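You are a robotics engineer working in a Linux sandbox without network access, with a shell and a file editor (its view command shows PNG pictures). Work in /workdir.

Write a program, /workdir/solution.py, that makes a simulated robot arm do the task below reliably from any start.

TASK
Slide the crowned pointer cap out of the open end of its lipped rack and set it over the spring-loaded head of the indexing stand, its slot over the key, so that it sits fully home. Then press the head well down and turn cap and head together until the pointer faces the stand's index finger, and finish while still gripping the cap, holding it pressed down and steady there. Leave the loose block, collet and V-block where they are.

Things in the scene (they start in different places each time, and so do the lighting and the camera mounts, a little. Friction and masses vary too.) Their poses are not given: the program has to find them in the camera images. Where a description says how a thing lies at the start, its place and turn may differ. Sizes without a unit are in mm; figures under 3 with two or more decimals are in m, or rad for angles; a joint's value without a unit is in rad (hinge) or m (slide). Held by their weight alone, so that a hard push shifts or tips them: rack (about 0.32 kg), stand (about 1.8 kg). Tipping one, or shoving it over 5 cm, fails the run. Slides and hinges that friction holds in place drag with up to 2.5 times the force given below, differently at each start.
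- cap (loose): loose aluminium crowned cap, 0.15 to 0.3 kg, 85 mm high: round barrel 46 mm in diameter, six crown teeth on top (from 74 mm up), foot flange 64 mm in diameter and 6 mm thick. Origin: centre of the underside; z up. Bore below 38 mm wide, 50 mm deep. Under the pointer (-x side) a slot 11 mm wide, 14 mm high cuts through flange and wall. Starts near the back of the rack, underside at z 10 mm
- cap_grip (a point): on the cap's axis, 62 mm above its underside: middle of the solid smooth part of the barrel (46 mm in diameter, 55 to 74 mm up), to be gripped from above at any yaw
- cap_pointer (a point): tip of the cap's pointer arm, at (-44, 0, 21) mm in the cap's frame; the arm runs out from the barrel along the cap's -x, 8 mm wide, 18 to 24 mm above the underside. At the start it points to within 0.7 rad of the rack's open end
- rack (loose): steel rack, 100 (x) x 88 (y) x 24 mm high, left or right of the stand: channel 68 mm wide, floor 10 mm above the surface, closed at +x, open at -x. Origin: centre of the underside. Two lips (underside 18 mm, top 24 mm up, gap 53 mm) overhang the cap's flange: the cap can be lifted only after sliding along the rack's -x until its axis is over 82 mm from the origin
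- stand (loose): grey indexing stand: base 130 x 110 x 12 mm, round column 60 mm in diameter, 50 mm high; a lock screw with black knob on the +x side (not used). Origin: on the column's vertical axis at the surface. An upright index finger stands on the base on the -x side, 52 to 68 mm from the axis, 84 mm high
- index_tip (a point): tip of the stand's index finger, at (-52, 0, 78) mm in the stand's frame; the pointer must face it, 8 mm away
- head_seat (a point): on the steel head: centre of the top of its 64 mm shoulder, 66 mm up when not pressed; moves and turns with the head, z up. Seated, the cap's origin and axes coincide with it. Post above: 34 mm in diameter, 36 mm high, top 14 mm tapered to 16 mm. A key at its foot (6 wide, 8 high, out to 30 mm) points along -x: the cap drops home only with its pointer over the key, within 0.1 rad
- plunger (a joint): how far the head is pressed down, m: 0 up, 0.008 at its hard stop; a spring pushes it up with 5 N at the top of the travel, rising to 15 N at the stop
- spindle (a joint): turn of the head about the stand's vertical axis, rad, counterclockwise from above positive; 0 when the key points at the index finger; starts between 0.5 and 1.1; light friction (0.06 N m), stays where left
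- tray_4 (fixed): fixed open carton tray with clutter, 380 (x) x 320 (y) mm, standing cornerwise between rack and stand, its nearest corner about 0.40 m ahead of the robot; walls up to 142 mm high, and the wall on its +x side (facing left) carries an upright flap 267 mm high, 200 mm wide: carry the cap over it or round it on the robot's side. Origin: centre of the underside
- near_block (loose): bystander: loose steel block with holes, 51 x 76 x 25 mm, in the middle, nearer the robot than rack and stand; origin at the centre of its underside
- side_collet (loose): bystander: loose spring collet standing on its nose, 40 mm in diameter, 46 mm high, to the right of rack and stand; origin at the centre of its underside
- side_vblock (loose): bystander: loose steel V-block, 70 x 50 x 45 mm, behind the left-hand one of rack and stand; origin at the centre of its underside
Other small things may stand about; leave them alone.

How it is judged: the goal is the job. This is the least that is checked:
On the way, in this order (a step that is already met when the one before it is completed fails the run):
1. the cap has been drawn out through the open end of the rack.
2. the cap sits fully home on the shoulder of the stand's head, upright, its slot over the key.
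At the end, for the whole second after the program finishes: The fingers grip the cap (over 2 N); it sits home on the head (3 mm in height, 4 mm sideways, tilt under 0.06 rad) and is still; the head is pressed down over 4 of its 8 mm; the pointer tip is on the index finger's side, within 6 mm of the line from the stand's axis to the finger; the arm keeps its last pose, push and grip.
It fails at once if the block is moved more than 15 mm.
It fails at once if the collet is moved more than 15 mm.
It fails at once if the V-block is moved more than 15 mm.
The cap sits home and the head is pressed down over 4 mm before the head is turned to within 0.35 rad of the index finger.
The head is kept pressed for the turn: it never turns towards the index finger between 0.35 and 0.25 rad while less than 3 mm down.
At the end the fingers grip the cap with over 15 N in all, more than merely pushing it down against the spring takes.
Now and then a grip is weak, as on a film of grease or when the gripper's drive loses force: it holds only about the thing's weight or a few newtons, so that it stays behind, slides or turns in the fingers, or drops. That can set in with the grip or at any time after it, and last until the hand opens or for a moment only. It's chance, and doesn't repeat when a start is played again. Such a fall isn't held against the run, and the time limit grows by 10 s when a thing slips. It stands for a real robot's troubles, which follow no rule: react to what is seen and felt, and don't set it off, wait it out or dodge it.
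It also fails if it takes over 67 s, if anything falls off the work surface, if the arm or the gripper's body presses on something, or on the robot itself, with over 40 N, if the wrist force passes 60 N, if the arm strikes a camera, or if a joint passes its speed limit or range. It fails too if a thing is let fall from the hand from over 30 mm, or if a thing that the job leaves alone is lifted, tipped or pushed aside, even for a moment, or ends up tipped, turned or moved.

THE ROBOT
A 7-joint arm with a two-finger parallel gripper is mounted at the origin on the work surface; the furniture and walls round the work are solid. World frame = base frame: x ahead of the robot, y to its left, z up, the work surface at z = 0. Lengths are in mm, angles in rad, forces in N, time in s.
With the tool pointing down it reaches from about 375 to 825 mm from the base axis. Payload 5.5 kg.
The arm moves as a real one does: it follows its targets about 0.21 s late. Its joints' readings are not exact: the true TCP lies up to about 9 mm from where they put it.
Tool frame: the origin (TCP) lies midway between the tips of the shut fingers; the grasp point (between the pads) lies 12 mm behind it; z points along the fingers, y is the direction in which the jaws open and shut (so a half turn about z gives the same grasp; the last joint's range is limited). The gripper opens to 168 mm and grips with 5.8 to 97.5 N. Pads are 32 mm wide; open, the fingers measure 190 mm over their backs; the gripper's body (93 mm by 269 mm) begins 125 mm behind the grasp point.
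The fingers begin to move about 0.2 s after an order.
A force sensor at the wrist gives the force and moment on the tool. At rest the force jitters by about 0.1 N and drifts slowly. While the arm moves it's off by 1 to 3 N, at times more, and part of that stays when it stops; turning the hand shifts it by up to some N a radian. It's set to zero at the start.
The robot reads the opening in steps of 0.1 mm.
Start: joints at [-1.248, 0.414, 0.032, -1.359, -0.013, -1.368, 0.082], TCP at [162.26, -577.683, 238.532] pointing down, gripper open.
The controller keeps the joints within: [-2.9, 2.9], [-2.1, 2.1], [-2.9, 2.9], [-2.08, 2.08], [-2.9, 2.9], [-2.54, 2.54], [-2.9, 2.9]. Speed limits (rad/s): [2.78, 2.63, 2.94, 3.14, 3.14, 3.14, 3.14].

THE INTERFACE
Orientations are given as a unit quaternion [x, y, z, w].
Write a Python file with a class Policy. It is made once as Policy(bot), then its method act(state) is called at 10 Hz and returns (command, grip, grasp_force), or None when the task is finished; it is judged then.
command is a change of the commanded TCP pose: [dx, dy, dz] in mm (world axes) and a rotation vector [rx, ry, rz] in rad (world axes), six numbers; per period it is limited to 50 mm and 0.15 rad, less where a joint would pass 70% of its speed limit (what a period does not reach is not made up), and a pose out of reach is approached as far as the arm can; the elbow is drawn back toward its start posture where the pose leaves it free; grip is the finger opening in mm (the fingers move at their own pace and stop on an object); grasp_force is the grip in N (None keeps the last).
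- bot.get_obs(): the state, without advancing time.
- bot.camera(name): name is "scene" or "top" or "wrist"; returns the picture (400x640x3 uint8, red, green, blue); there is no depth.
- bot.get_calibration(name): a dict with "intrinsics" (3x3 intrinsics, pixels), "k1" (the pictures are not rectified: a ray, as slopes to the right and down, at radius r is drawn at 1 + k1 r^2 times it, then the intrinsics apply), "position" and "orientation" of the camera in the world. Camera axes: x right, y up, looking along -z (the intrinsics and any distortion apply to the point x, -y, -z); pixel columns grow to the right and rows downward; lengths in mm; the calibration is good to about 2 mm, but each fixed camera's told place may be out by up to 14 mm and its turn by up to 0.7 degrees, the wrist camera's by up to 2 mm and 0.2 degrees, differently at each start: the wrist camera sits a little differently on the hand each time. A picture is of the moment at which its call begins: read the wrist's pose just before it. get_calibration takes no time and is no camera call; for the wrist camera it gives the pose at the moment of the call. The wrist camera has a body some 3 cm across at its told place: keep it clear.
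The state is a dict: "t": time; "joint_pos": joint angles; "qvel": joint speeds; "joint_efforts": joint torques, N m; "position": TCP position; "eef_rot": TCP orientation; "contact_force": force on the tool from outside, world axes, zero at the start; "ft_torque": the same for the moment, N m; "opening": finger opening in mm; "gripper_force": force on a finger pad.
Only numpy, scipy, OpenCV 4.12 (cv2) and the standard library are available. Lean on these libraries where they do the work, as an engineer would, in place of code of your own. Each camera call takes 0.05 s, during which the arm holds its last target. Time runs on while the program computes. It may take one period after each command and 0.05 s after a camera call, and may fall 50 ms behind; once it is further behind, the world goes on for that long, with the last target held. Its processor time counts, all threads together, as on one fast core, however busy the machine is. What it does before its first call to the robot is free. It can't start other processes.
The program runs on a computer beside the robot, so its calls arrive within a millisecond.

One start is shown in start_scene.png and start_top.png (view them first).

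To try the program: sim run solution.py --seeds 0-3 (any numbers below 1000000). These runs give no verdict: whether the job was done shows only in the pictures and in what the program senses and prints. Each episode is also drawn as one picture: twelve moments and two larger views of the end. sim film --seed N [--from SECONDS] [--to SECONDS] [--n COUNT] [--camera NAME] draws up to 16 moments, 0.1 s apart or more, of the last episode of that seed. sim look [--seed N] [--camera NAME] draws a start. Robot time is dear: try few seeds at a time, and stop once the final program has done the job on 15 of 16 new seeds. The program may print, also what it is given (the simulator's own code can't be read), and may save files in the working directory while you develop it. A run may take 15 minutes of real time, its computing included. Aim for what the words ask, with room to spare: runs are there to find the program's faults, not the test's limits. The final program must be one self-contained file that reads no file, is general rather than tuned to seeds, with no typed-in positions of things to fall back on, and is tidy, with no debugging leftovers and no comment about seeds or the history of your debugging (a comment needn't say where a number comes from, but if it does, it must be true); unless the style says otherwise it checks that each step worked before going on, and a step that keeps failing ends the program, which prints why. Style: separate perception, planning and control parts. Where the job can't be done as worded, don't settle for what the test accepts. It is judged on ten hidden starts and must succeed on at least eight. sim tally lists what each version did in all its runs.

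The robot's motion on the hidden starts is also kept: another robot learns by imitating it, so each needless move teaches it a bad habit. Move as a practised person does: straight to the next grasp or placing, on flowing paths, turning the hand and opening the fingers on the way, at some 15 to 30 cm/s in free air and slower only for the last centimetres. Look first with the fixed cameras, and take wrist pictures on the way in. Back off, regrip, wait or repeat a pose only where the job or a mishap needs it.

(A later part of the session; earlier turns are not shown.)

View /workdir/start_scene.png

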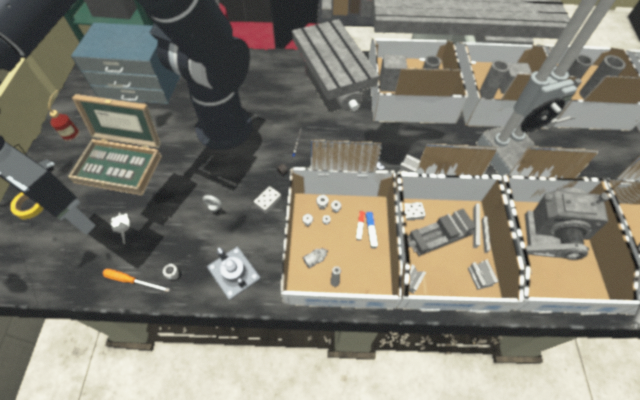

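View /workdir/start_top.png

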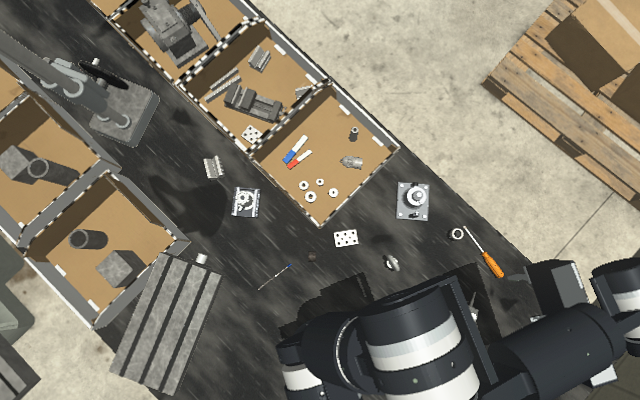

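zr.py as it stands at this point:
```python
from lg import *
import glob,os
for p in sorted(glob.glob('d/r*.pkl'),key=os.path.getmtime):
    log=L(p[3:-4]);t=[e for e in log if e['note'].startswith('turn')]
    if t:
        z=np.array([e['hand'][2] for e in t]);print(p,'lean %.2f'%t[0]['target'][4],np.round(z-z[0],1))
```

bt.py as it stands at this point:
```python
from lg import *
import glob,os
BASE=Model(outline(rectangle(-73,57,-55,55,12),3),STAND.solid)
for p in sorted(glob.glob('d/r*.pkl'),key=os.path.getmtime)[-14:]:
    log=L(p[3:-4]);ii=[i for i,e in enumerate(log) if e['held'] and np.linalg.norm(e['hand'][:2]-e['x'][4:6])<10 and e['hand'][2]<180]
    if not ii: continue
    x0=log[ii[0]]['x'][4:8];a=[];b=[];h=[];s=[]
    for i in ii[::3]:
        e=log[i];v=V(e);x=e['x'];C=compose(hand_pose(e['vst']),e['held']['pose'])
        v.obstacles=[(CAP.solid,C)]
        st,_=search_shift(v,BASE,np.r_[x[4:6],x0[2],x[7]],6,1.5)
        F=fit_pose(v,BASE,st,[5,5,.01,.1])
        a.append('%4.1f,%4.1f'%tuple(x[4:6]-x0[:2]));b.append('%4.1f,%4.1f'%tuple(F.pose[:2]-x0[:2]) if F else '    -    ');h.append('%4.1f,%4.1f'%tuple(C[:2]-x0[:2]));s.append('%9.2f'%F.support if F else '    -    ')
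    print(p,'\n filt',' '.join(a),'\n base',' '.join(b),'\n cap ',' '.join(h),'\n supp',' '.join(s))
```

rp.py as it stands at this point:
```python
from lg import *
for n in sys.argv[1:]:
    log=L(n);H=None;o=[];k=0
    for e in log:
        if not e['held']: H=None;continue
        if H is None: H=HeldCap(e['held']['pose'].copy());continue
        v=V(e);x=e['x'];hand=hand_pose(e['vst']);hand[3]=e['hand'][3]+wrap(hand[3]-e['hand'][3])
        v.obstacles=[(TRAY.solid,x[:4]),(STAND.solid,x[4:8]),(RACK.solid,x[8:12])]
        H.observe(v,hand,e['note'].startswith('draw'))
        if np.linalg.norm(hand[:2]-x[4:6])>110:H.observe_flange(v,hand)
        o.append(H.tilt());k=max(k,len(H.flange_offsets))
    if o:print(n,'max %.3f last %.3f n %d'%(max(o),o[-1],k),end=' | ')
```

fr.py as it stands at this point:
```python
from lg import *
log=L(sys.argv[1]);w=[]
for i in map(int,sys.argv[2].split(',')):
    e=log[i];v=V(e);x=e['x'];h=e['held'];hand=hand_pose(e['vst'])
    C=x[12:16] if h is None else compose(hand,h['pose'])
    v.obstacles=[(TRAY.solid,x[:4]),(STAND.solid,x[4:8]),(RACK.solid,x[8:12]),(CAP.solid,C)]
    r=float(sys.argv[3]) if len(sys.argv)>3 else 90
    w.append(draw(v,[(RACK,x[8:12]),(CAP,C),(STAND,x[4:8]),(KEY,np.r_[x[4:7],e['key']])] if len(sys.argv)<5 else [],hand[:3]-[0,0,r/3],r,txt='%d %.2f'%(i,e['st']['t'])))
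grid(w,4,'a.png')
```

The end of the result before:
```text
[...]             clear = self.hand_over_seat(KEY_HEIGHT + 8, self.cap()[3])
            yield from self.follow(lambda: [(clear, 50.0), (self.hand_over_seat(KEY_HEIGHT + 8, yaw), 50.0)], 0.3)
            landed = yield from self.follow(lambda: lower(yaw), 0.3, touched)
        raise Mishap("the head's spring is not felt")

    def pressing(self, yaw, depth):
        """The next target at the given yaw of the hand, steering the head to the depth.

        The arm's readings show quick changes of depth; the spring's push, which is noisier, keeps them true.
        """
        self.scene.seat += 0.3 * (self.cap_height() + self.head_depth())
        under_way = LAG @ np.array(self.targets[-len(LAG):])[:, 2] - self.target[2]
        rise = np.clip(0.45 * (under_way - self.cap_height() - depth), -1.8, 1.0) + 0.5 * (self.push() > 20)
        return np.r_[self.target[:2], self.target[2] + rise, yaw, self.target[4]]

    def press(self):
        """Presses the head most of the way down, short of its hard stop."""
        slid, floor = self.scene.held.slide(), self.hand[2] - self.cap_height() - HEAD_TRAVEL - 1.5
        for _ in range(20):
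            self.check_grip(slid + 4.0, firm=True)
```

```bash
cd /workdir; sim run dev.py --seeds 29-35 2>&1 | grep -v drawn | tee out.txt; ids=$(grep -o 'r[0-9]*.pkl' out.txt | tr -dc '0-9\n'); python3 sm.py $ids; python3 zr.py | tail -7; sed -i 's/\[-14:\]/[-7:]/' bt.py; python3 bt.py | grep -v 'supp\|filt'; python3 rp.py $ids; echo; sim tally | tail -2
```

View /workdir/a.png

```text
seed 29: ran (22.54 s, 0.44 s of it while the program computed)
  peaks (forces smoothed over 0.04 s; joint_speed as a share of its limit): {'wrist_N': 46.12, 'joint_speed': 0.32}
  printed:
    log d/r33836.pkl
    7.0 s: the cap has tilted in the fingers.
    13.5 s: the hand ran into something.
seed 30: ran (15.5 s, 0.3 s of it while the program computed)
  peaks (forces smoothed over 0.04 s; joint_speed as a share of its limit): {'wrist_N': 10.94, 'joint_speed': 0.25}
  printed:
    log d/r29629.pkl
seed 31: ran (15.0 s, 0.25 s of it while the program computed)
  peaks (forces smoothed over 0.04 s; joint_speed as a share of its limit): {'wrist_N': 10.5, 'joint_speed': 0.27}
  printed:
    log d/r30973.pkl
seed 32: ran (14.72 s, 0.27 s of it while the program computed)
  peaks (forces smoothed over 0.04 s; joint_speed as a share of its limit): {'wrist_N': 11.07, 'joint_speed': 0.24}
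  printed:
    log d/r32950.pkl
seed 33: ran (20.75 s, 0.45 s of it while the program computed)
  peaks (forces smoothed over 0.04 s; joint_speed as a share of its limit): {'wrist_N': 10.82, 'joint_speed': 0.22}
  printed:
    log d/r33589.pkl
    5.0 s: the grip is weak.
    15.2 s: the fingers slide down the cap.
seed 34: ran (15.91 s, 0.26 s of it while the program computed)
  peaks (forces smoothed over 0.04 s; joint_speed as a share of its limit): {'wrist_N': 12.63, 'joint_speed': 0.34}
  printed:
    log d/r32827.pkl
seed 35: ran (17.74 s, 0.44 s of it while the program computed)
  peaks (forces smoothed over 0.04 s; joint_speed as a share of its limit): {'wrist_N': 9.23, 'joint_speed': 0.28}
  printed:
    log d/r32986.pkl
    10.6 s: this grip leaves no room for the turn.
7 run
33836 rackmove 1.1 exit -89.9 dz[0.0 1.2] Fd 3 capviews 36 H0 -0.9 0.7 -62.1 0.96 Hend 0.4 0.6 -60.6 1.00 rest 0.0 key 0.99 ks 4.8 push[10.5 13.0] end 12.5 clr 38 q4 -2.05 q7 1.2 ming 16 slid 15.1 cpu 117
29629 rackmove 1.3 exit -87.7 dz[-0.0 1.3] Fd 2 capviews 16 H0 -1.0 0.6 -62.1 1.20 Hend -1.0 0.5 -62.1 1.18 rest 0.0 key 0.70 ks 3.4 push[9.6 11.9] end 11.9 clr 41 q4 -2.06 q7 1.3 ming 80 slid 0.2 cpu 28
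30973 rackmove 1.0 exit -86.7 dz[0.0 1.3] Fd 3 capviews 16 H0 1.0 1.1 -60.5 1.05 Hend 1.2 -1.4 -60.5 1.03 rest 0.0 key 0.64 ks 3.3 push[9.8 11.8] end 11.5 clr 19 q4 -2.06 q7 2.1 ming 80 slid 0.3 cpu 31
32950 rackmove 0.8 exit -88.2 dz[-0.4 0.0] Fd 11 capviews 12 H0 -0.0 1.0 -60.9 1.32 Hend -0.3 0.6 -60.9 1.32 rest 0.0 key 1.08 ks 1.0 push[9.9 12.5] end 11.2 clr 28 q4 -1.99 q7 1.8 ming 80 slid 0.4 cpu 32
33589 rackmove 0.4 exit -87.6 dz[0.0 1.7] Fd 7 capviews 39 H0 0.5 -0.7 -61.0 -1.64 Hend 0.4 0.4 -61.6 -1.74 rest 0.0 key 0.69 ks 1.7 push[9.2 11.1] end 11.0 clr 47 q4 -2.00 q7 1.9 ming 23 slid 3.1 cpu 133
32827 rackmove 1.8 exit -87.2 dz[0.0 1.3] Fd 8 capviews 11 H0 -0.6 0.2 -61.7 1.11 Hend 0.1 1.0 -61.7 1.07 rest 0.0 key 0.61 ks 5.2 push[10.3 12.3] end 12.3 clr 2 q4 -2.05 q7 1.6 ming 80 slid 0.8 cpu 28
d/r30973.pkl lean 0.20 [ 0.  -0.3 -0.5 -0.6 -0.7 -1.  -1.1 -1.2 -1.2 -1.3 -1.5 -1.5 -1.6 -1.7 -1.8 -1.9]
d/r29629.pkl lean 0.00 [ 0.  -0.7 -0.7 -0.7 -0.1  0.2 -0.3 -0.7 -0.8 -0.9 -0.9 -1. ]
d/r32950.pkl lean 0.00 [ 0.  -0.2 -0.4 -0.5 -0.6 -0.7 -0.7 -0.8 -1.1 -1.2 -1.2 -1.1 -1.1 -1.1 -1. ]
d/r33836.pkl lean 0.00 [ 0.  -0.4 -0.6 -1.1 -2.3 -2.4 -2.1 -1.9 -1.7 -1.5 -1.5 -1.4 -1.4 -1.4 -1.5]
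d/r32827.pkl lean 0.00 [ 0.  -0.8 -0.8 -0.8 -0.3  0.  -0.3 -0.5 -0.7 -0.8 -0.8]
d/r32986.pkl lean 0.20 [ 0.  -0.2 -0.4 -0.6 -0.6 -0.7 -1.  -1.1 -1.1 -1.1 -1.2 -1.2 -1.3 -1.3 -1.3 -1.4 -1.5 -1.4]
d/r33589.pkl lean 0.00 [ 0.  -0.5 -0.7 -0.8 -0.8 -1.  -1.3 -1.5 -1.5 -1.4 -1.5 -1.4]
d/r30973.pkl 
 base -0.1, 0.1 -0.3, 0.4 -0.5, 0.5 -0.5, 0.5 -0.5, 0.5 -0.5, 0.5 -0.6, 0.4 -0.7, 0.4 -0.8, 0.4 -0.8, 0.4 
 cap   1.1,-0.2  0.7,-0.7  0.1,-0.3 -0.9,-0.8 -0.9,-0.9 -0.8,-0.8  1.0, 1.4  1.1, 0.5  0.9, 0.2  0.8, 0.0 
d/r29629.pkl 
 base -0.8, 0.8 -0.8, 1.0 -0.8, 1.2 -0.8, 1.4 -0.7, 1.4 -0.7, 1.3 -0.1, 1.2  0.1, 0.7 
 cap   3.1, 0.3  0.2, 0.3 -0.2, 0.2 -0.5, 0.4 -0.5, 0.5 -1.0, 0.1 -0.9,-0.0 -0.6,-0.1 
d/r32950.pkl 
 base -0.5,-0.3 -1.3,-0.7 -1.4,-0.6 -1.4,-0.5 -1.4,-0.6 -1.4,-0.6 -0.9,-0.7 -0.5,-0.9  0.2,-1.5 -0.1,-1.7 
 cap  -1.6,-0.7 -0.1,-0.8 -0.2,-1.0 -1.2,-1.3 -1.7,-1.8 -1.7,-1.8 -1.4,-1.6 -0.4,-1.6  0.0,-1.4  0.5,-1.2 
d/r33836.pkl 
 base -0.5, 0.6 -0.9, 1.1  6.5,-0.8  6.1,-0.6  6.2,-1.2  6.6,-1.0  6.5,-1.0  6.5,-1.0  6.6,-1.0  6.7,-1.1  6.4,-0.3  6.4,-1.2  6.5,-2.0  7.1,-2.5 
 cap   3.9, 0.6  3.0,-2.3  6.4, 0.2  6.8, 0.2  6.6,-1.6  6.3,-1.6  6.7,-1.7  6.6,-1.5  6.7,-1.5  6.7,-1.6  5.3,-1.2  6.4,-2.0  6.6,-2.3  6.8,-2.7 
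d/r32827.pkl 
 base -0.4, 0.0 -0.3, 0.3 -0.3, 0.4 -0.3, 0.5 -0.3, 0.5 -0.2, 0.7  0.1, 1.3  0.4, 0.6 
 cap   2.6, 1.8  0.7, 0.8  0.1, 0.2  0.0, 0.1 -0.0, 0.0  0.1,-0.0 -0.2, 0.2  0.4,-0.5 
d/r32986.pkl 
 base -0.2, 0.0 -0.6, 0.1 -0.7, 0.1 -0.8, 0.1 -1.6,-0.3 -1.7,-0.3 -1.7,-0.4 -1.7,-0.3 -1.6,-0.2 -1.3,-0.1 -1.0,-0.1 -0.5,-0.1 -0.4,-0.1 
 cap  -0.8, 0.0 -0.1,-0.4  0.2,-0.4 -0.5,-0.4 -1.1,-0.8 -1.3,-1.0 -1.6,-1.3 -1.6,-1.3  0.1, 0.2  0.2, 0.3  0.5, 0.3  0.7, 0.3  0.9, 0.2 
d/r33589.pkl 
 base -0.1,-0.1 -0.7,-0.0 -0.8,-0.0 -0.9,-0.0 -0.9,-0.0 -1.0,-0.0 -0.9,-0.1 -1.0,-0.1 -1.0,-0.1 -1.0,-0.3 -1.0,-0.3 -1.1,-0.3 -0.9,-0.2 -0.6, 0.3 -0.2, 1.4 
 cap  -0.8,-1.6  0.2,-0.7 -0.0,-0.5 -1.4,-1.1 -1.1,-0.9 -1.0,-0.9 -0.9,-0.9 -0.8,-0.9 -0.6,-0.9  1.0,-0.5 -0.4,-1.8  0.0,-1.5  0.6,-1.9  0.9,-1.8  1.6,-1.1 
33836 max 0.093 last 0.000 n 14 | 29629 max 0.013 last 0.002 n 28 | 30973 max 0.020 last 0.016 n 30 | 32950 max 0.011 last 0.007 n 28 | 33589 max 0.009 last 0.000 n 29 | 32827 max 0.011 last 0.000 n 28 | 32986 max 0.011 last 0.000 n 32 | 
version 21, dev.py: 7 runs, on seeds 29-35; peak wrist force 46 N, highest fall 17 mm, largest shift of a thing to be left alone 0 mm
The program as it stands hasn't run.
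Traceback (most recent call last):
  File "/workdir/sm.py", line 16, in <module>
    o+=' rest %.1f'%(b['held']['pose'][2]-e['held']['pose'][2])
                     ~~~~~~~~~^^^^^^^^
TypeError: 'NoneType' object is not subscriptable
```

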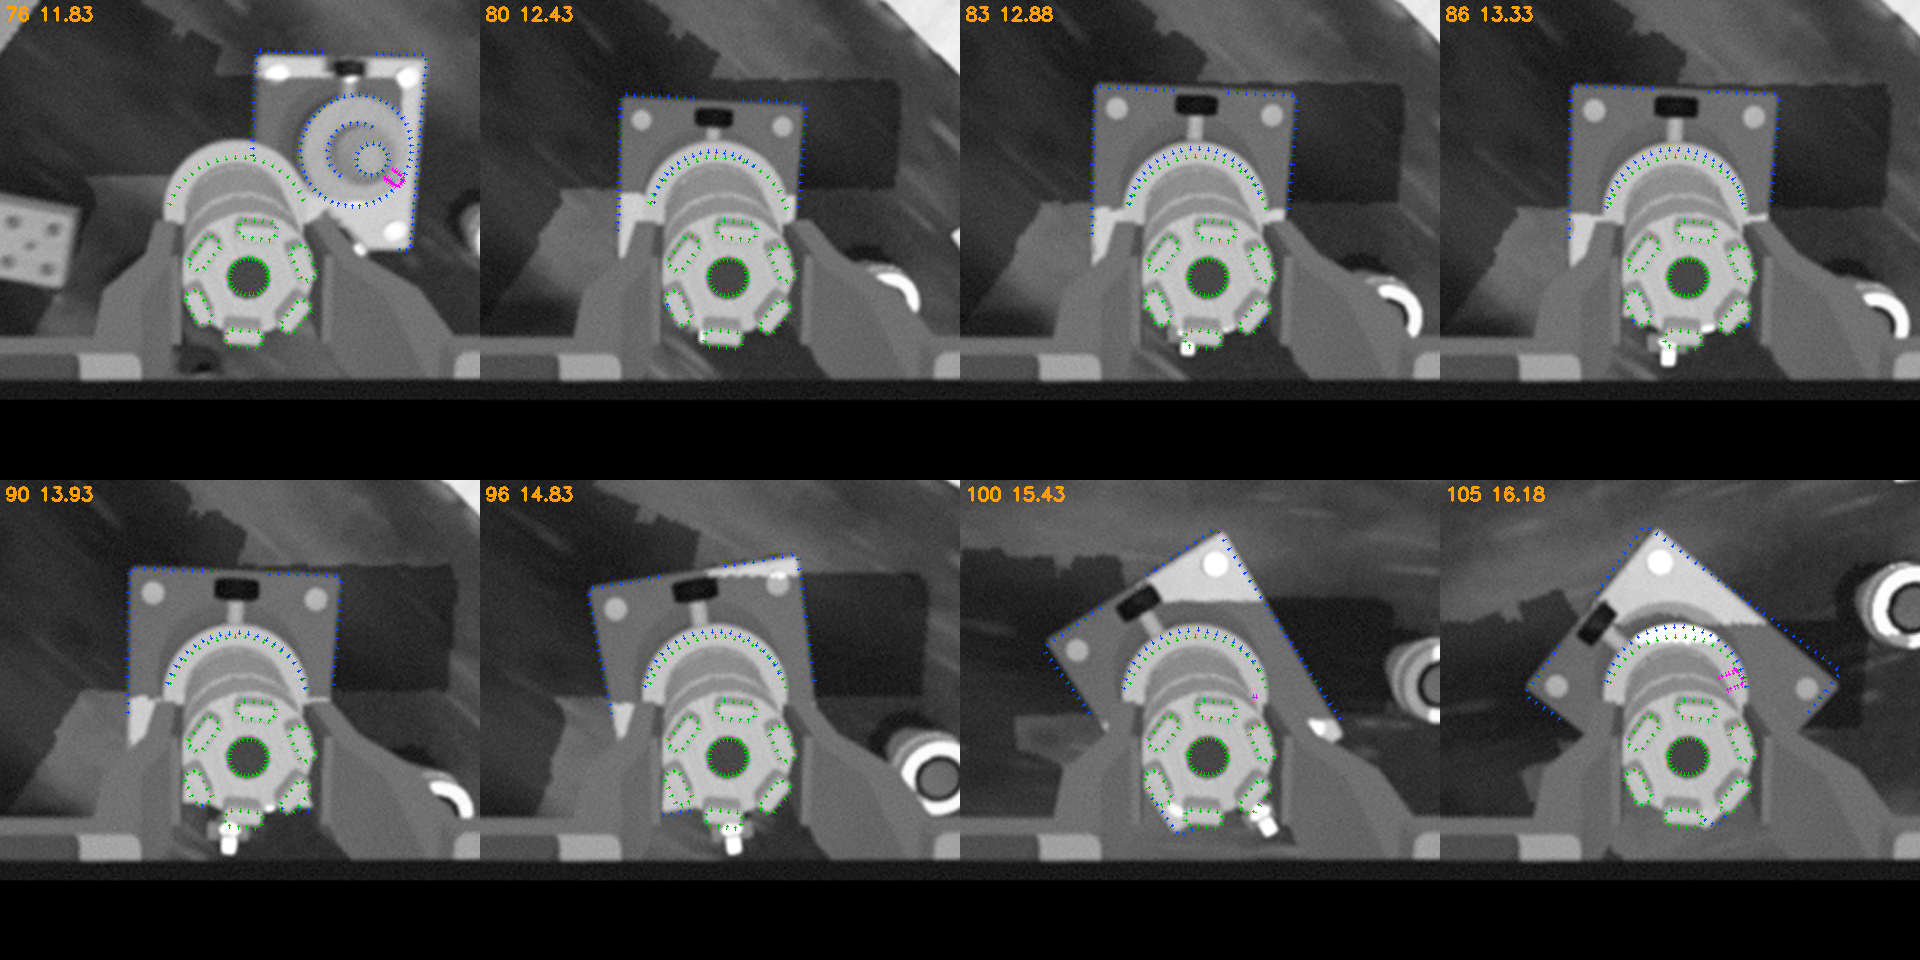

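```bash
cd /workdir; sed -i "/rest %.1f/d" sm.py; python3 lg.py 33836 5.6 18 | cut -c1-190; python3 fr.py 33836 40,42,43,44,46,52,56,60,64,84,86,87 100
```

View /workdir/a.png

```text
35 5.61 draw_out/ h 450.5 290.9 73.3 -0.37 |e 0.2 0.8 -0.2 |F -3.9 -0.1 -0.9 |o45.2 g80 |R 448.1 292.8 1.1 -0.10 |C 449.8 291.9 11.1 0.59 |H -0.9 0.7 -62.1 0.96 in 1.8 -0.7 10.0
36 5.76 draw_out/ h 450.6 291.2 73.3 -0.37 |e -2.1 0.9 1.0 |F -3.4 1.4 -1.7 |o45.2 g80 |R 448.4 292.6 1.1 -0.10 |H -1.0 0.0 -62.1 0.94 in 1.4 -0.8 10.0
37 5.91 draw_out/ h 450.4 291.5 73.4 -0.38 |e -13.2 1.8 1.2 |F -3.3 1.9 -2.4 |o45.2 g80 |R 448.2 292.6 1.1 -0.10 |H -1.0 0.0 -62.1 0.94 in 1.2 -0.6 10.2
38 6.06 draw_out/ h 447.9 292.3 73.5 -0.38 |e -27.3 2.7 0.3 |F -3.4 1.7 -2.0 |o45.2 g80 |R 448.2 292.6 1.1 -0.10 |H -1.0 0.0 -62.1 0.93 in -1.3 -0.0 10.3
39 6.21 draw_out/ h 438.9 294.1 73.6 -0.37 |e -34.3 2.7 -0.3 |F -2.0 1.3 -0.1 |o45.5 g34 |R 447.8 292.8 1.1 -0.10 |H -1.0 0.0 -62.1 0.93 in -10.0 0.7 10.3
40 6.36 draw_out/ h 423.0 295.0 74.1 -0.37 |e -34.4 3.8 -0.9 |F -2.4 1.4 -1.6 |o45.7 g16 |R 448.0 293.0 1.1 -0.11 |H -1.0 0.0 -62.1 0.93 in -26.1 -0.4 10.9
41 6.51 draw_out/ h 407.3 296.9 74.4 -0.37 |e -34.5 3.8 -1.2 |F -3.3 2.0 -1.2 |o45.7 g16 |R 448.1 293.3 1.1 -0.10 |H -1.0 0.1 -62.1 0.93 in -41.9 -0.3 11.2
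42 6.66 draw_out/ h 391.5 298.8 74.2 -0.37 |e -28.4 3.2 -0.9 |F -2.5 2.5 -0.8 |o45.7 g16 |R 448.0 293.6 1.2 -0.11 |H -1.0 0.1 -62.1 0.93 in -57.7 -0.5 10.9
43 6.81 draw_out/ h 376.2 300.3 74.0 -0.37 |e -14.0 2.1 -0.7 |F -4.0 2.3 -3.3 |o45.0 g80 |R 447.6 293.7 1.3 -0.11 |H -1.0 0.1 -62.1 0.93 in -72.7 -0.7 10.5
44 6.96 recover/s h 366.2 301.7 74.0 -0.37 |e -2.7 0.5 -0.1 |F -4.1 2.1 -1.9 |o45.0 g80 |R 447.7 293.9 1.5 -0.11 |H -1.0 0.1 -62.1 0.93
45 7.11 recover/s h 363.4 302.1 74.1 -0.37 |e 2.8 -0.4 -1.3 |F -3.8 1.8 -2.4 |o45.0 g80 |R 448.0 294.0 1.6 -0.11 |H -1.0 0.1 -62.1 0.93
46 7.26 recover/s h 363.1 300.5 74.2 -0.38 |e 3.2 1.2 -4.3 |F -4.5 1.5 -2.4 |o45.0 g80 |R 448.1 294.0 1.8 -0.11 |H -1.0 0.1 -62.1 0.93
47 7.41 recover/s h 365.6 300.7 74.0 -0.38 |e 0.7 1.0 -4.4 |F -3.2 1.9 -1.7 |o45.0 g80 |R 448.2 294.0 1.8 -0.11 |H -1.0 0.1 -62.1 0.93
48 7.56 recover/w h 365.9 301.0 71.5 -0.37 |e 0.4 0.7 -1.9 |F -9.9 2.2 24.1 |o45.0 g80 |R 448.2 294.0 1.9 -0.11 |H -1.0 0.1 -62.1 0.93
49 7.71 recover/w h 366.3 301.4 71.3 -0.37 |e -0.0 0.3 -1.6 |F -10.6 0.0 26.8 |o45.0 g80 |R 448.4 294.0 1.9 -0.11 |H -1.0 0.1 -62.1 0.93
50 7.86 recover/w h 366.3 301.3 70.5 -0.37 |e -0.1 0.4 -0.9 |F -3.8 1.5 -0.2 |o58.6 g0 |R 448.5 293.9 2.0 -0.11
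51 8.01 recover/w h 366.1 301.1 70.0 -0.37 |e 0.1 0.6 -0.4 |F -3.7 1.6 -0.2 |o85.0 g0 |R 448.6 293.9 2.0 -0.11 |C 359.8 301.8 1.1 0.41
52 8.16 pick/foll h 366.3 301.4 70.1 -0.37 |e -1.8 0.3 -0.6 |F -3.8 1.5 0.1 |o87.8 g0 |R 448.7 293.9 2.0 -0.11 |C 359.7 301.8 1.1 0.41
53 8.40 pick/foll h 366.0 301.5 70.1 -0.37 |e -6.2 0.2 -5.6 |F -3.5 1.3 -0.2 |o88.0 g0 |R 448.8 293.9 2.0 -0.11 |C 359.6 301.7 1.1 0.41
54 8.55 pick/foll h 365.5 302.5 70.0 -0.37 |e -5.9 -0.8 -7.8 |F -4.2 1.6 0.2 |o88.0 g0 |R 448.8 293.9 2.0 -0.11 |C 359.6 301.7 1.1 0.41
55 8.70 pick/wait h 363.0 303.4 67.2 -0.37 |e -3.3 -1.7 -5.0 |F -3.5 1.3 -0.1 |o88.0 g0 |R 448.8 293.9 2.0 -0.11 |C 359.5 301.7 1.1 0.41
56 8.85 pick/wait h 360.2 302.1 63.7 -0.37 |e -0.6 -0.4 -1.6 |F -3.6 1.2 0.3 |o88.0 g0 |R 448.8 293.9 2.0 -0.11 |C 359.5 301.7 1.1 0.41
57 9.00 pick/wait h 359.6 301.5 62.7 -0.38 |e -0.0 0.3 -0.5 |F -3.3 1.2 0.1 |o88.0 g0 |R 448.8 293.9 2.1 -0.11 |C 359.5 301.7 1.1 0.41
58 9.15 pick/wait h 358.9 300.6 62.2 -0.38 |e 0.7 1.2 -0.1 |F -3.9 1.7 -0.1 |o74.5 g0 |R 448.8 293.9 2.1 -0.11 |C 359.5 301.7 1.1 0.41
59 9.30 seat/foll h 358.2 300.0 61.7 -0.38 |e 1.4 1.7 0.9 |F -4.0 2.1 1.9 |o45.8 g79 |R 448.8 293.9 2.1 -0.11 |C 359.5 301.7 1.2 0.41 |H 0.6 2.1 -60.6 0.79
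60 9.45 seat/foll h 359.0 300.8 62.1 -0.38 |e 0.7 0.9 6.6 |F -3.7 1.2 -2.0 |o45.8 g78 |R 448.8 294.0 2.1 -0.11 |H 0.6 -1.4 -60.6 0.86
61 9.60 seat/foll h 360.2 302.1 63.2 -0.38 |e -0.6 -0.4 22.2 |F -2.4 1.9 -2.9 |o45.8 g78 |R 448.9 294.0 2.2 -0.11 |H 0.6 -1.4 -60.6 0.87
62 9.75 seat/foll h 358.9 300.8 67.3 -0.38 |e 0.8 -0.3 48.0 |F -4.1 2.2 -4.0 |o45.8 g78 |R 448.8 293.9 2.2 -0.11 |H 0.6 -1.4 -60.6 0.88
63 9.90 seat/foll h 359.0 300.7 83.8 -0.37 |e 1.0 -10.1 58.9 |F -3.8 2.7 -2.6 |o45.8 g78 |R 449.0 293.9 2.3 -0.11 |H 0.6 -1.4 -60.6 0.89
64 10.05 seat/foll h 360.2 300.0 110.4 -0.37 |e 0.6 -35.0 52.5 |F -2.6 2.1 -2.7 |o45.8 g78 |R 449.4 293.9 2.4 -0.11 |H 0.6 -1.4 -60.6 0.89
65 10.20 seat/foll h 359.9 292.8 137.1 -0.36 |e 2.0 -64.4 40.8 |F -3.0 5.4 -3.2 |o45.8 g78 |R 449.7 293.4 2.6 -0.11 |H 0.6 -1.4 -60.6 0.90
66 10.35 seat/foll h 361.2 271.2 159.1 -0.34 |e 2.0 -82.0 32.6 |F -5.3 3.3 -2.6 |o45.8 g78 |R 449.6 292.4 2.7 -0.11 |H 0.6 -1.4 -60.6 0.90
67 10.50 seat/foll h 365.0 239.1 177.4 -0.31 |e -0.6 -86.3 27.1 |F -3.8 2.2 -2.5 |o45.8 g78 |R 449.8 291.6 2.8 -0.11 |H 0.6 -1.4 -60.6 0.91
68 10.65 seat/foll h 366.4 200.8 191.8 -0.29 |e -0.8 -87.3 25.8 |F -5.1 2.3 -4.6 |o45.8 g78 |R 449.7 290.6 3.0 -0.11 |H 0.6 -1.4 -60.6 0.91
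69 10.80 seat/foll h 368.0 163.3 205.2 -0.26 |e -1.2 -89.3 22.0 |F -4.9 3.4 -3.1 |o45.8 g78 |R 449.6 290.2 2.9 -0.11 |H 0.6 -1.4 -60.6 0.92
70 10.95 seat/foll h 368.1 124.4 216.8 -0.24 |e -0.1 -90.4 14.6 |F -4.5 2.9 -3.1 |o45.8 g78 |R 449.4 289.7 3.0 -0.11 |H 0.6 -1.4 -60.6 0.92
71 11.10 seat/foll h 368.0 85.1 225.4 -0.21 |e 1.5 -91.4 6.5 |F -5.0 3.6 -2.8 |o45.8 g78 |R 449.2 289.3 2.9 -0.11 |H 0.6 -1.4 -60.6 0.93
72 11.25 seat/foll h 369.9 45.4 230.8 -0.18 |e 3.1 -92.0 0.3 |F -6.3 2.2 -1.7 |o45.8 g78 |R 449.0 288.9 2.8 -0.11 |H 0.6 -1.4 -60.6 0.93
73 11.40 seat/foll h 372.4 4.4 234.1 -0.16 |e 8.4 -90.9 -5.4 |F -3.7 1.8 -1.3 |o45.8 g78 |S 458.7 -341.9 5.5 -0.11 k0.99 |R 448.9 287.9 2.7 -0.11 |H 0.6 -1.4 -60.6 0.93
74 11.55 seat/foll h 375.4 -35.5 234.0 -0.14 |e 16.5 -91.2 -9.1 |F -5.2 2.7 -2.9 |o45.8 g78 |S 458.2 -342.9 5.3 -0.11 k0.99 |R 448.4 287.1 2.6 -0.11 |H 0.6 -1.4 -60.6 0.93
75 11.70 seat/foll h 380.5 -74.9 232.1 -0.12 |e 23.6 -91.9 -11.3 |F -6.6 2.8 -1.2 |o45.8 g78 |S 457.9 -343.4 5.6 -0.11 k0.99 |R 448.1 286.4 2.7 -0.11 |H 0.6 -1.5 -60.6 0.93
76 11.85 seat/foll h 390.8 -114.6 228.9 -0.11 |e 25.4 -92.7 -12.2 |F -6.6 1.0 -4.2 |o45.8 g78 |S 457.5 -344.5 5.4 -0.11 k0.99 |H 0.6 -1.5 -60.6 0.93
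77 12.00 seat/foll h 402.7 -154.7 225.1 -0.10 |e 25.3 -93.8 -10.0 |F -5.7 4.3 -1.8 |o45.2 g80 |S 457.0 -345.5 5.5 -0.11 k0.99 |H 0.6 -0.2 -67.0 0.98 SL
78 12.15 seat/foll h 415.2 -197.3 221.8 -0.10 |e 24.4 -91.9 -9.7 |F -5.5 2.3 -1.3 |o45.2 g80 |S 456.5 -346.2 5.9 -0.11 k0.99 |H 0.6 -0.2 -65.9 1.02
79 12.30 seat/foll h 427.5 -240.4 220.0 -0.11 |e 21.4 -83.2 -12.9 |F -4.6 3.1 -3.8 |o45.2 g80 |S 455.7 -347.4 6.3 -0.11 k0.99 |H 0.6 -0.2 -65.9 1.02
80 12.45 seat/foll h 439.0 -280.7 217.1 -0.12 |e 14.3 -61.9 -18.7 |F -4.5 1.3 -2.1 |o45.2 g80 |S 454.5 -348.1 6.2 -0.11 k0.99 |H 0.6 -0.2 -65.9 1.03
81 12.60 seat/foll h 447.9 -315.6 211.7 -0.13 |e 5.5 -32.0 -25.5 |F -3.9 0.8 -3.4 |o45.2 g80 |S 453.2 -348.4 5.8 -0.11 k0.99 |H 0.6 -0.2 -65.9 1.03
82 12.75 seat/foll h 450.8 -336.4 202.9 -0.14 |e 1.5 -11.3 -29.9 |F -4.5 0.7 -1.8 |o45.2 g80 |S 452.1 -348.0 5.2 -0.11 k0.99 |H 0.6 -0.2 -65.9 1.03
83 12.90 seat/foll h 453.8 -344.8 191.4 -0.14 |e -2.1 -2.7 -31.1 |F -3.3 -0.8 -1.7 |o45.2 g80 |S 451.8 -347.7 4.5 -0.11 k0.99 |H 0.6 -0.2 -65.9 1.04
84 13.05 seat/foll h 454.3 -346.4 178.0 -0.14 |e -3.1 -0.8 -27.6 |F -4.4 1.4 -2.6 |o45.2 g80 |S 451.4 -347.2 3.9 -0.11 k0.99 |H 0.6 -0.2 -65.9 1.04
85 13.20 seat/foll h 453.0 -346.0 164.2 -0.15 |e -2.1 -0.9 -19.6 |F -4.8 1.4 2.5 |o45.2 g80 |S 451.2 -346.9 3.4 -0.11 k0.99 |H 0.6 -0.2 -65.9 1.04
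86 13.35 seat/foll h 453.2 -347.1 155.2 -0.15 |e -0.9 -0.6 17.8 |F -0.9 6.8 66.5 |o45.2 g80 |S 451.1 -346.8 3.1 -0.11 k0.99 |H 0.6 -0.2 -65.9 1.04
87 13.50 recover h 451.7 -347.5 152.0 -0.15 |e 0.0 0.0 0.0 |F -7.9 0.3 0.2 |o45.2 g80 |S 450.9 -346.6 2.8 -0.11 k0.99 |H 1.3 -1.2 -75.6 1.05 SL
88 13.65 recover/w h 452.1 -346.9 159.4 -0.15 |e -0.5 -0.5 -7.4 |F -2.4 -0.2 0.6 |o45.2 g80 |H 1.0 -0.5 -72.0 1.05 SL
89 13.80 recover/w h 452.9 -347.5 157.4 -0.15 |e -1.2 0.1 -5.4 |F -4.5 1.2 -1.7 |o45.2 g80 |S 455.9 -348.1 2.6 -0.11 k0.99 |H 0.8 0.2 -72.5 1.03
90 13.95 recover/w h 451.6 -347.4 153.9 -0.15 |e 0.0 -0.0 -1.9 |F -4.3 1.6 0.3 |o58.6 g0 |S 456.7 -348.1 2.4 -0.11 k0.99
91 14.10 recover/w h 451.5 -347.6 152.5 -0.15 |e 0.2 0.2 -0.5 |F -4.5 1.5 -0.2 |o85.0 g0 |S 457.1 -348.2 2.1 -0.11 k1.00 |C 457.7 -347.3 67.1 1.34
92 14.25 pick/foll h 451.6 -347.7 152.8 -0.15 |e 1.8 0.3 -1.1 |F -4.3 1.6 -0.0 |o87.8 g0 |S 457.3 -348.2 1.9 -0.11 k1.00 |C 457.7 -347.3 67.1 1.35
93 14.49 pick/foll h 451.8 -347.8 153.3 -0.15 |e 5.7 0.6 -9.1 |F -4.9 1.3 0.0 |o88.0 g0 |S 457.5 -348.3 1.8 -0.11 k1.00 |C 457.6 -347.2 67.1 1.35
94 14.64 pick/foll h 453.8 -348.0 152.6 -0.15 |e 3.9 0.7 -20.7 |F -5.5 2.2 -0.0 |o88.0 g0 |S 457.6 -348.3 1.7 -0.11 k0.99 |C 457.7 -347.2 67.1 1.35
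95 14.79 pick/foll h 458.0 -348.2 148.4 -0.14 |e -0.2 1.0 -20.3 |F -4.5 1.1 1.5 |o88.0 g0 |S 457.7 -348.3 1.6 -0.11 k0.99 |C 457.9 -347.2 67.1 0.87
96 14.94 pick/wait h 457.4 -347.3 136.7 -0.13 |e 0.4 0.1 -8.5 |F -5.5 1.4 -0.5 |o88.0 g0 |S 457.7 -348.3 1.4 -0.11 k0.99 |C 457.9 -347.1 67.1 0.87
97 15.09 pick/wait h 457.1 -347.2 130.5 -0.13 |e 0.7 0.0 -2.4 |F -4.7 1.2 -0.2 |o88.0 g0 |S 457.8 -348.3 1.3 -0.11 k0.99 |C 457.9 -347.1 67.1 0.87
98 15.24 pick/wait h 457.5 -347.5 129.1 -0.13 |e 0.4 0.3 -0.9 |F -4.7 1.2 0.1 |o88.0 g0 |S 457.8 -348.3 1.2 -0.11 k0.99 |C 457.9 -347.1 67.1 0.88
99 15.39 pick/wait h 457.3 -347.3 127.8 -0.12 |e 0.5 0.1 0.3 |F -5.0 1.4 -0.0 |o74.5 g0 |S 457.8 -348.3 1.2 -0.11 k0.99 |C 457.9 -347.1 67.1 0.88
100 15.54 seat/foll h 457.3 -347.2 127.8 -0.12 |e 0.6 0.0 0.8 |F -5.2 1.0 -3.2 |o45.2 g80 |S 457.8 -348.3 1.2 -0.11 k0.99 |C 457.9 -347.1 67.1 0.88 |H 0.6 0.2 -60.6 1.00
101 15.69 seat/foll h 457.5 -347.3 128.7 -0.12 |e 0.3 0.1 6.0 |F -4.9 1.2 -2.3 |o45.2 g80 |S 457.9 -348.3 1.2 -0.11 k0.99 |H 0.5 0.7 -60.6 1.00
102 15.84 seat/foll h 458.1 -347.8 130.0 -0.12 |e -0.3 0.6 21.3 |F -4.7 1.3 -2.8 |o45.2 g80 |S 457.9 -348.3 1.2 -0.11 k0.99 |H 0.5 0.7 -60.6 1.00
103 15.99 seat/foll h 456.2 -346.6 134.7 -0.13 |e 1.6 -0.7 45.3 |F -5.6 2.5 -4.6 |o45.2 g80 |S 457.9 -348.2 1.1 -0.11 k0.99 |H 0.5 0.7 -60.6 1.00
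104 16.14 seat/foll h 456.7 -346.8 151.0 -0.13 |e 0.9 -1.0 46.6 |F -6.2 1.4 -4.0 |o45.2 g80 |S 458.0 -348.3 1.2 -0.11 k0.99 |H 0.5 0.7 -60.6 1.00
105 16.29 seat/foll h 458.4 -348.0 175.4 -0.12 |e -0.8 -0.6 20.8 |F -4.3 0.5 -3.1 |o45.2 g80 |S 458.1 -348.6 1.2 -0.11 k0.99 |H 0.5 0.7 -60.6 1.00
106 16.44 seat/foll h 459.0 -348.9 193.3 -0.12 |e -1.4 -0.3 -9.5 |F -5.2 1.0 -0.6 |o45.2 g80 |S 458.1 -348.7 1.2 -0.11 k0.99 |H 0.4 0.7 -60.6 1.00
107 16.59 seat/foll h 458.5 -349.2 195.9 -0.12 |e -0.9 -0.1 -25.6 |F -4.3 1.3 -1.6 |o45.2 g80 |S 458.1 -348.8 1.1 -0.11 k0.99 |H 0.4 0.7 -60.6 1.00
108 16.74 seat/foll h 458.5 -349.9 189.3 -0.12 |e -0.9 0.4 -31.1 |F -4.8 0.3 -1.3 |o45.2 g80 |S 458.1 -348.9 1.1 -0.11 k0.99 |H 0.4 0.6 -60.6 1.00
109 16.89 seat/foll h 457.3 -349.3 174.5 -0.12 |e 0.3 -0.1 -27.2 |F -4.9 2.0 -1.0 |o45.2 g80 |S 458.1 -348.8 1.0 -0.11 k0.99 |H 0.4 0.6 -60.6 1.00
110 17.04 seat/foll h 457.2 -349.4 161.3 -0.11 |e 0.4 0.0 -20.8 |F -4.9 2.0 -2.5 |o45.2 g80 |S 458.1 -348.7 0.9 -0.11 k0.99 |H 0.4 0.6 -60.6 1.00
111 17.19 seat/foll h 457.3 -349.4 150.8 -0.11 |e 0.3 0.1 -13.7 |F -4.4 0.7 -1.6 |o45.2 g80 |S 458.1 -348.7 0.8 -0.11 k0.99 |H 0.4 0.6 -60.6 1.00
112 17.34 seat/foll h 457.4 -349.5 143.6 -0.11 |e 0.2 0.3 -9.2 |F -4.8 1.8 -2.4 |o45.2 g80 |S 458.1 -348.6 0.8 -0.11 k0.99 |H 0.4 0.6 -60.6 1.00
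113 17.49 seat/foll h 457.6 -349.6 139.4 -0.11 |e 0.1 0.4 -7.5 |F -4.7 1.4 -2.4 |o45.2 g80 |S 458.1 -348.5 0.8 -0.11 k0.99 |H 0.4 0.6 -60.6 1.00
114 17.64 seat/foll h 457.7 -349.5 136.4 -0.11 |e -0.0 0.5 -6.7 |F -5.1 1.6 -2.6 |o45.2 g80 |S 458.1 -348.5 0.7 -0.11 k0.99 |H 0.4 0.6 -60.6 1.00
115 17.79 seat/foll h 457.7 -349.5 133.7 -0.11 |e -0.0 0.5 -5.9 |F -5.0 1.3 -2.3 |o45.2 g80 |S 458.1 -348.4 0.7 -0.11 k0.99 |H 0.4 0.6 -60.6 1.00
116 17.94 seat/foll h 457.6 -349.4 131.4 -0.12 |e -0.0 0.4 -5.3 |F -4.8 1.1 -2.4 |o45.2 g80 |S 458.0 -348.4 0.8 -0.11 k0.99 |H 0.4 0.6 -60.6 1.00
```

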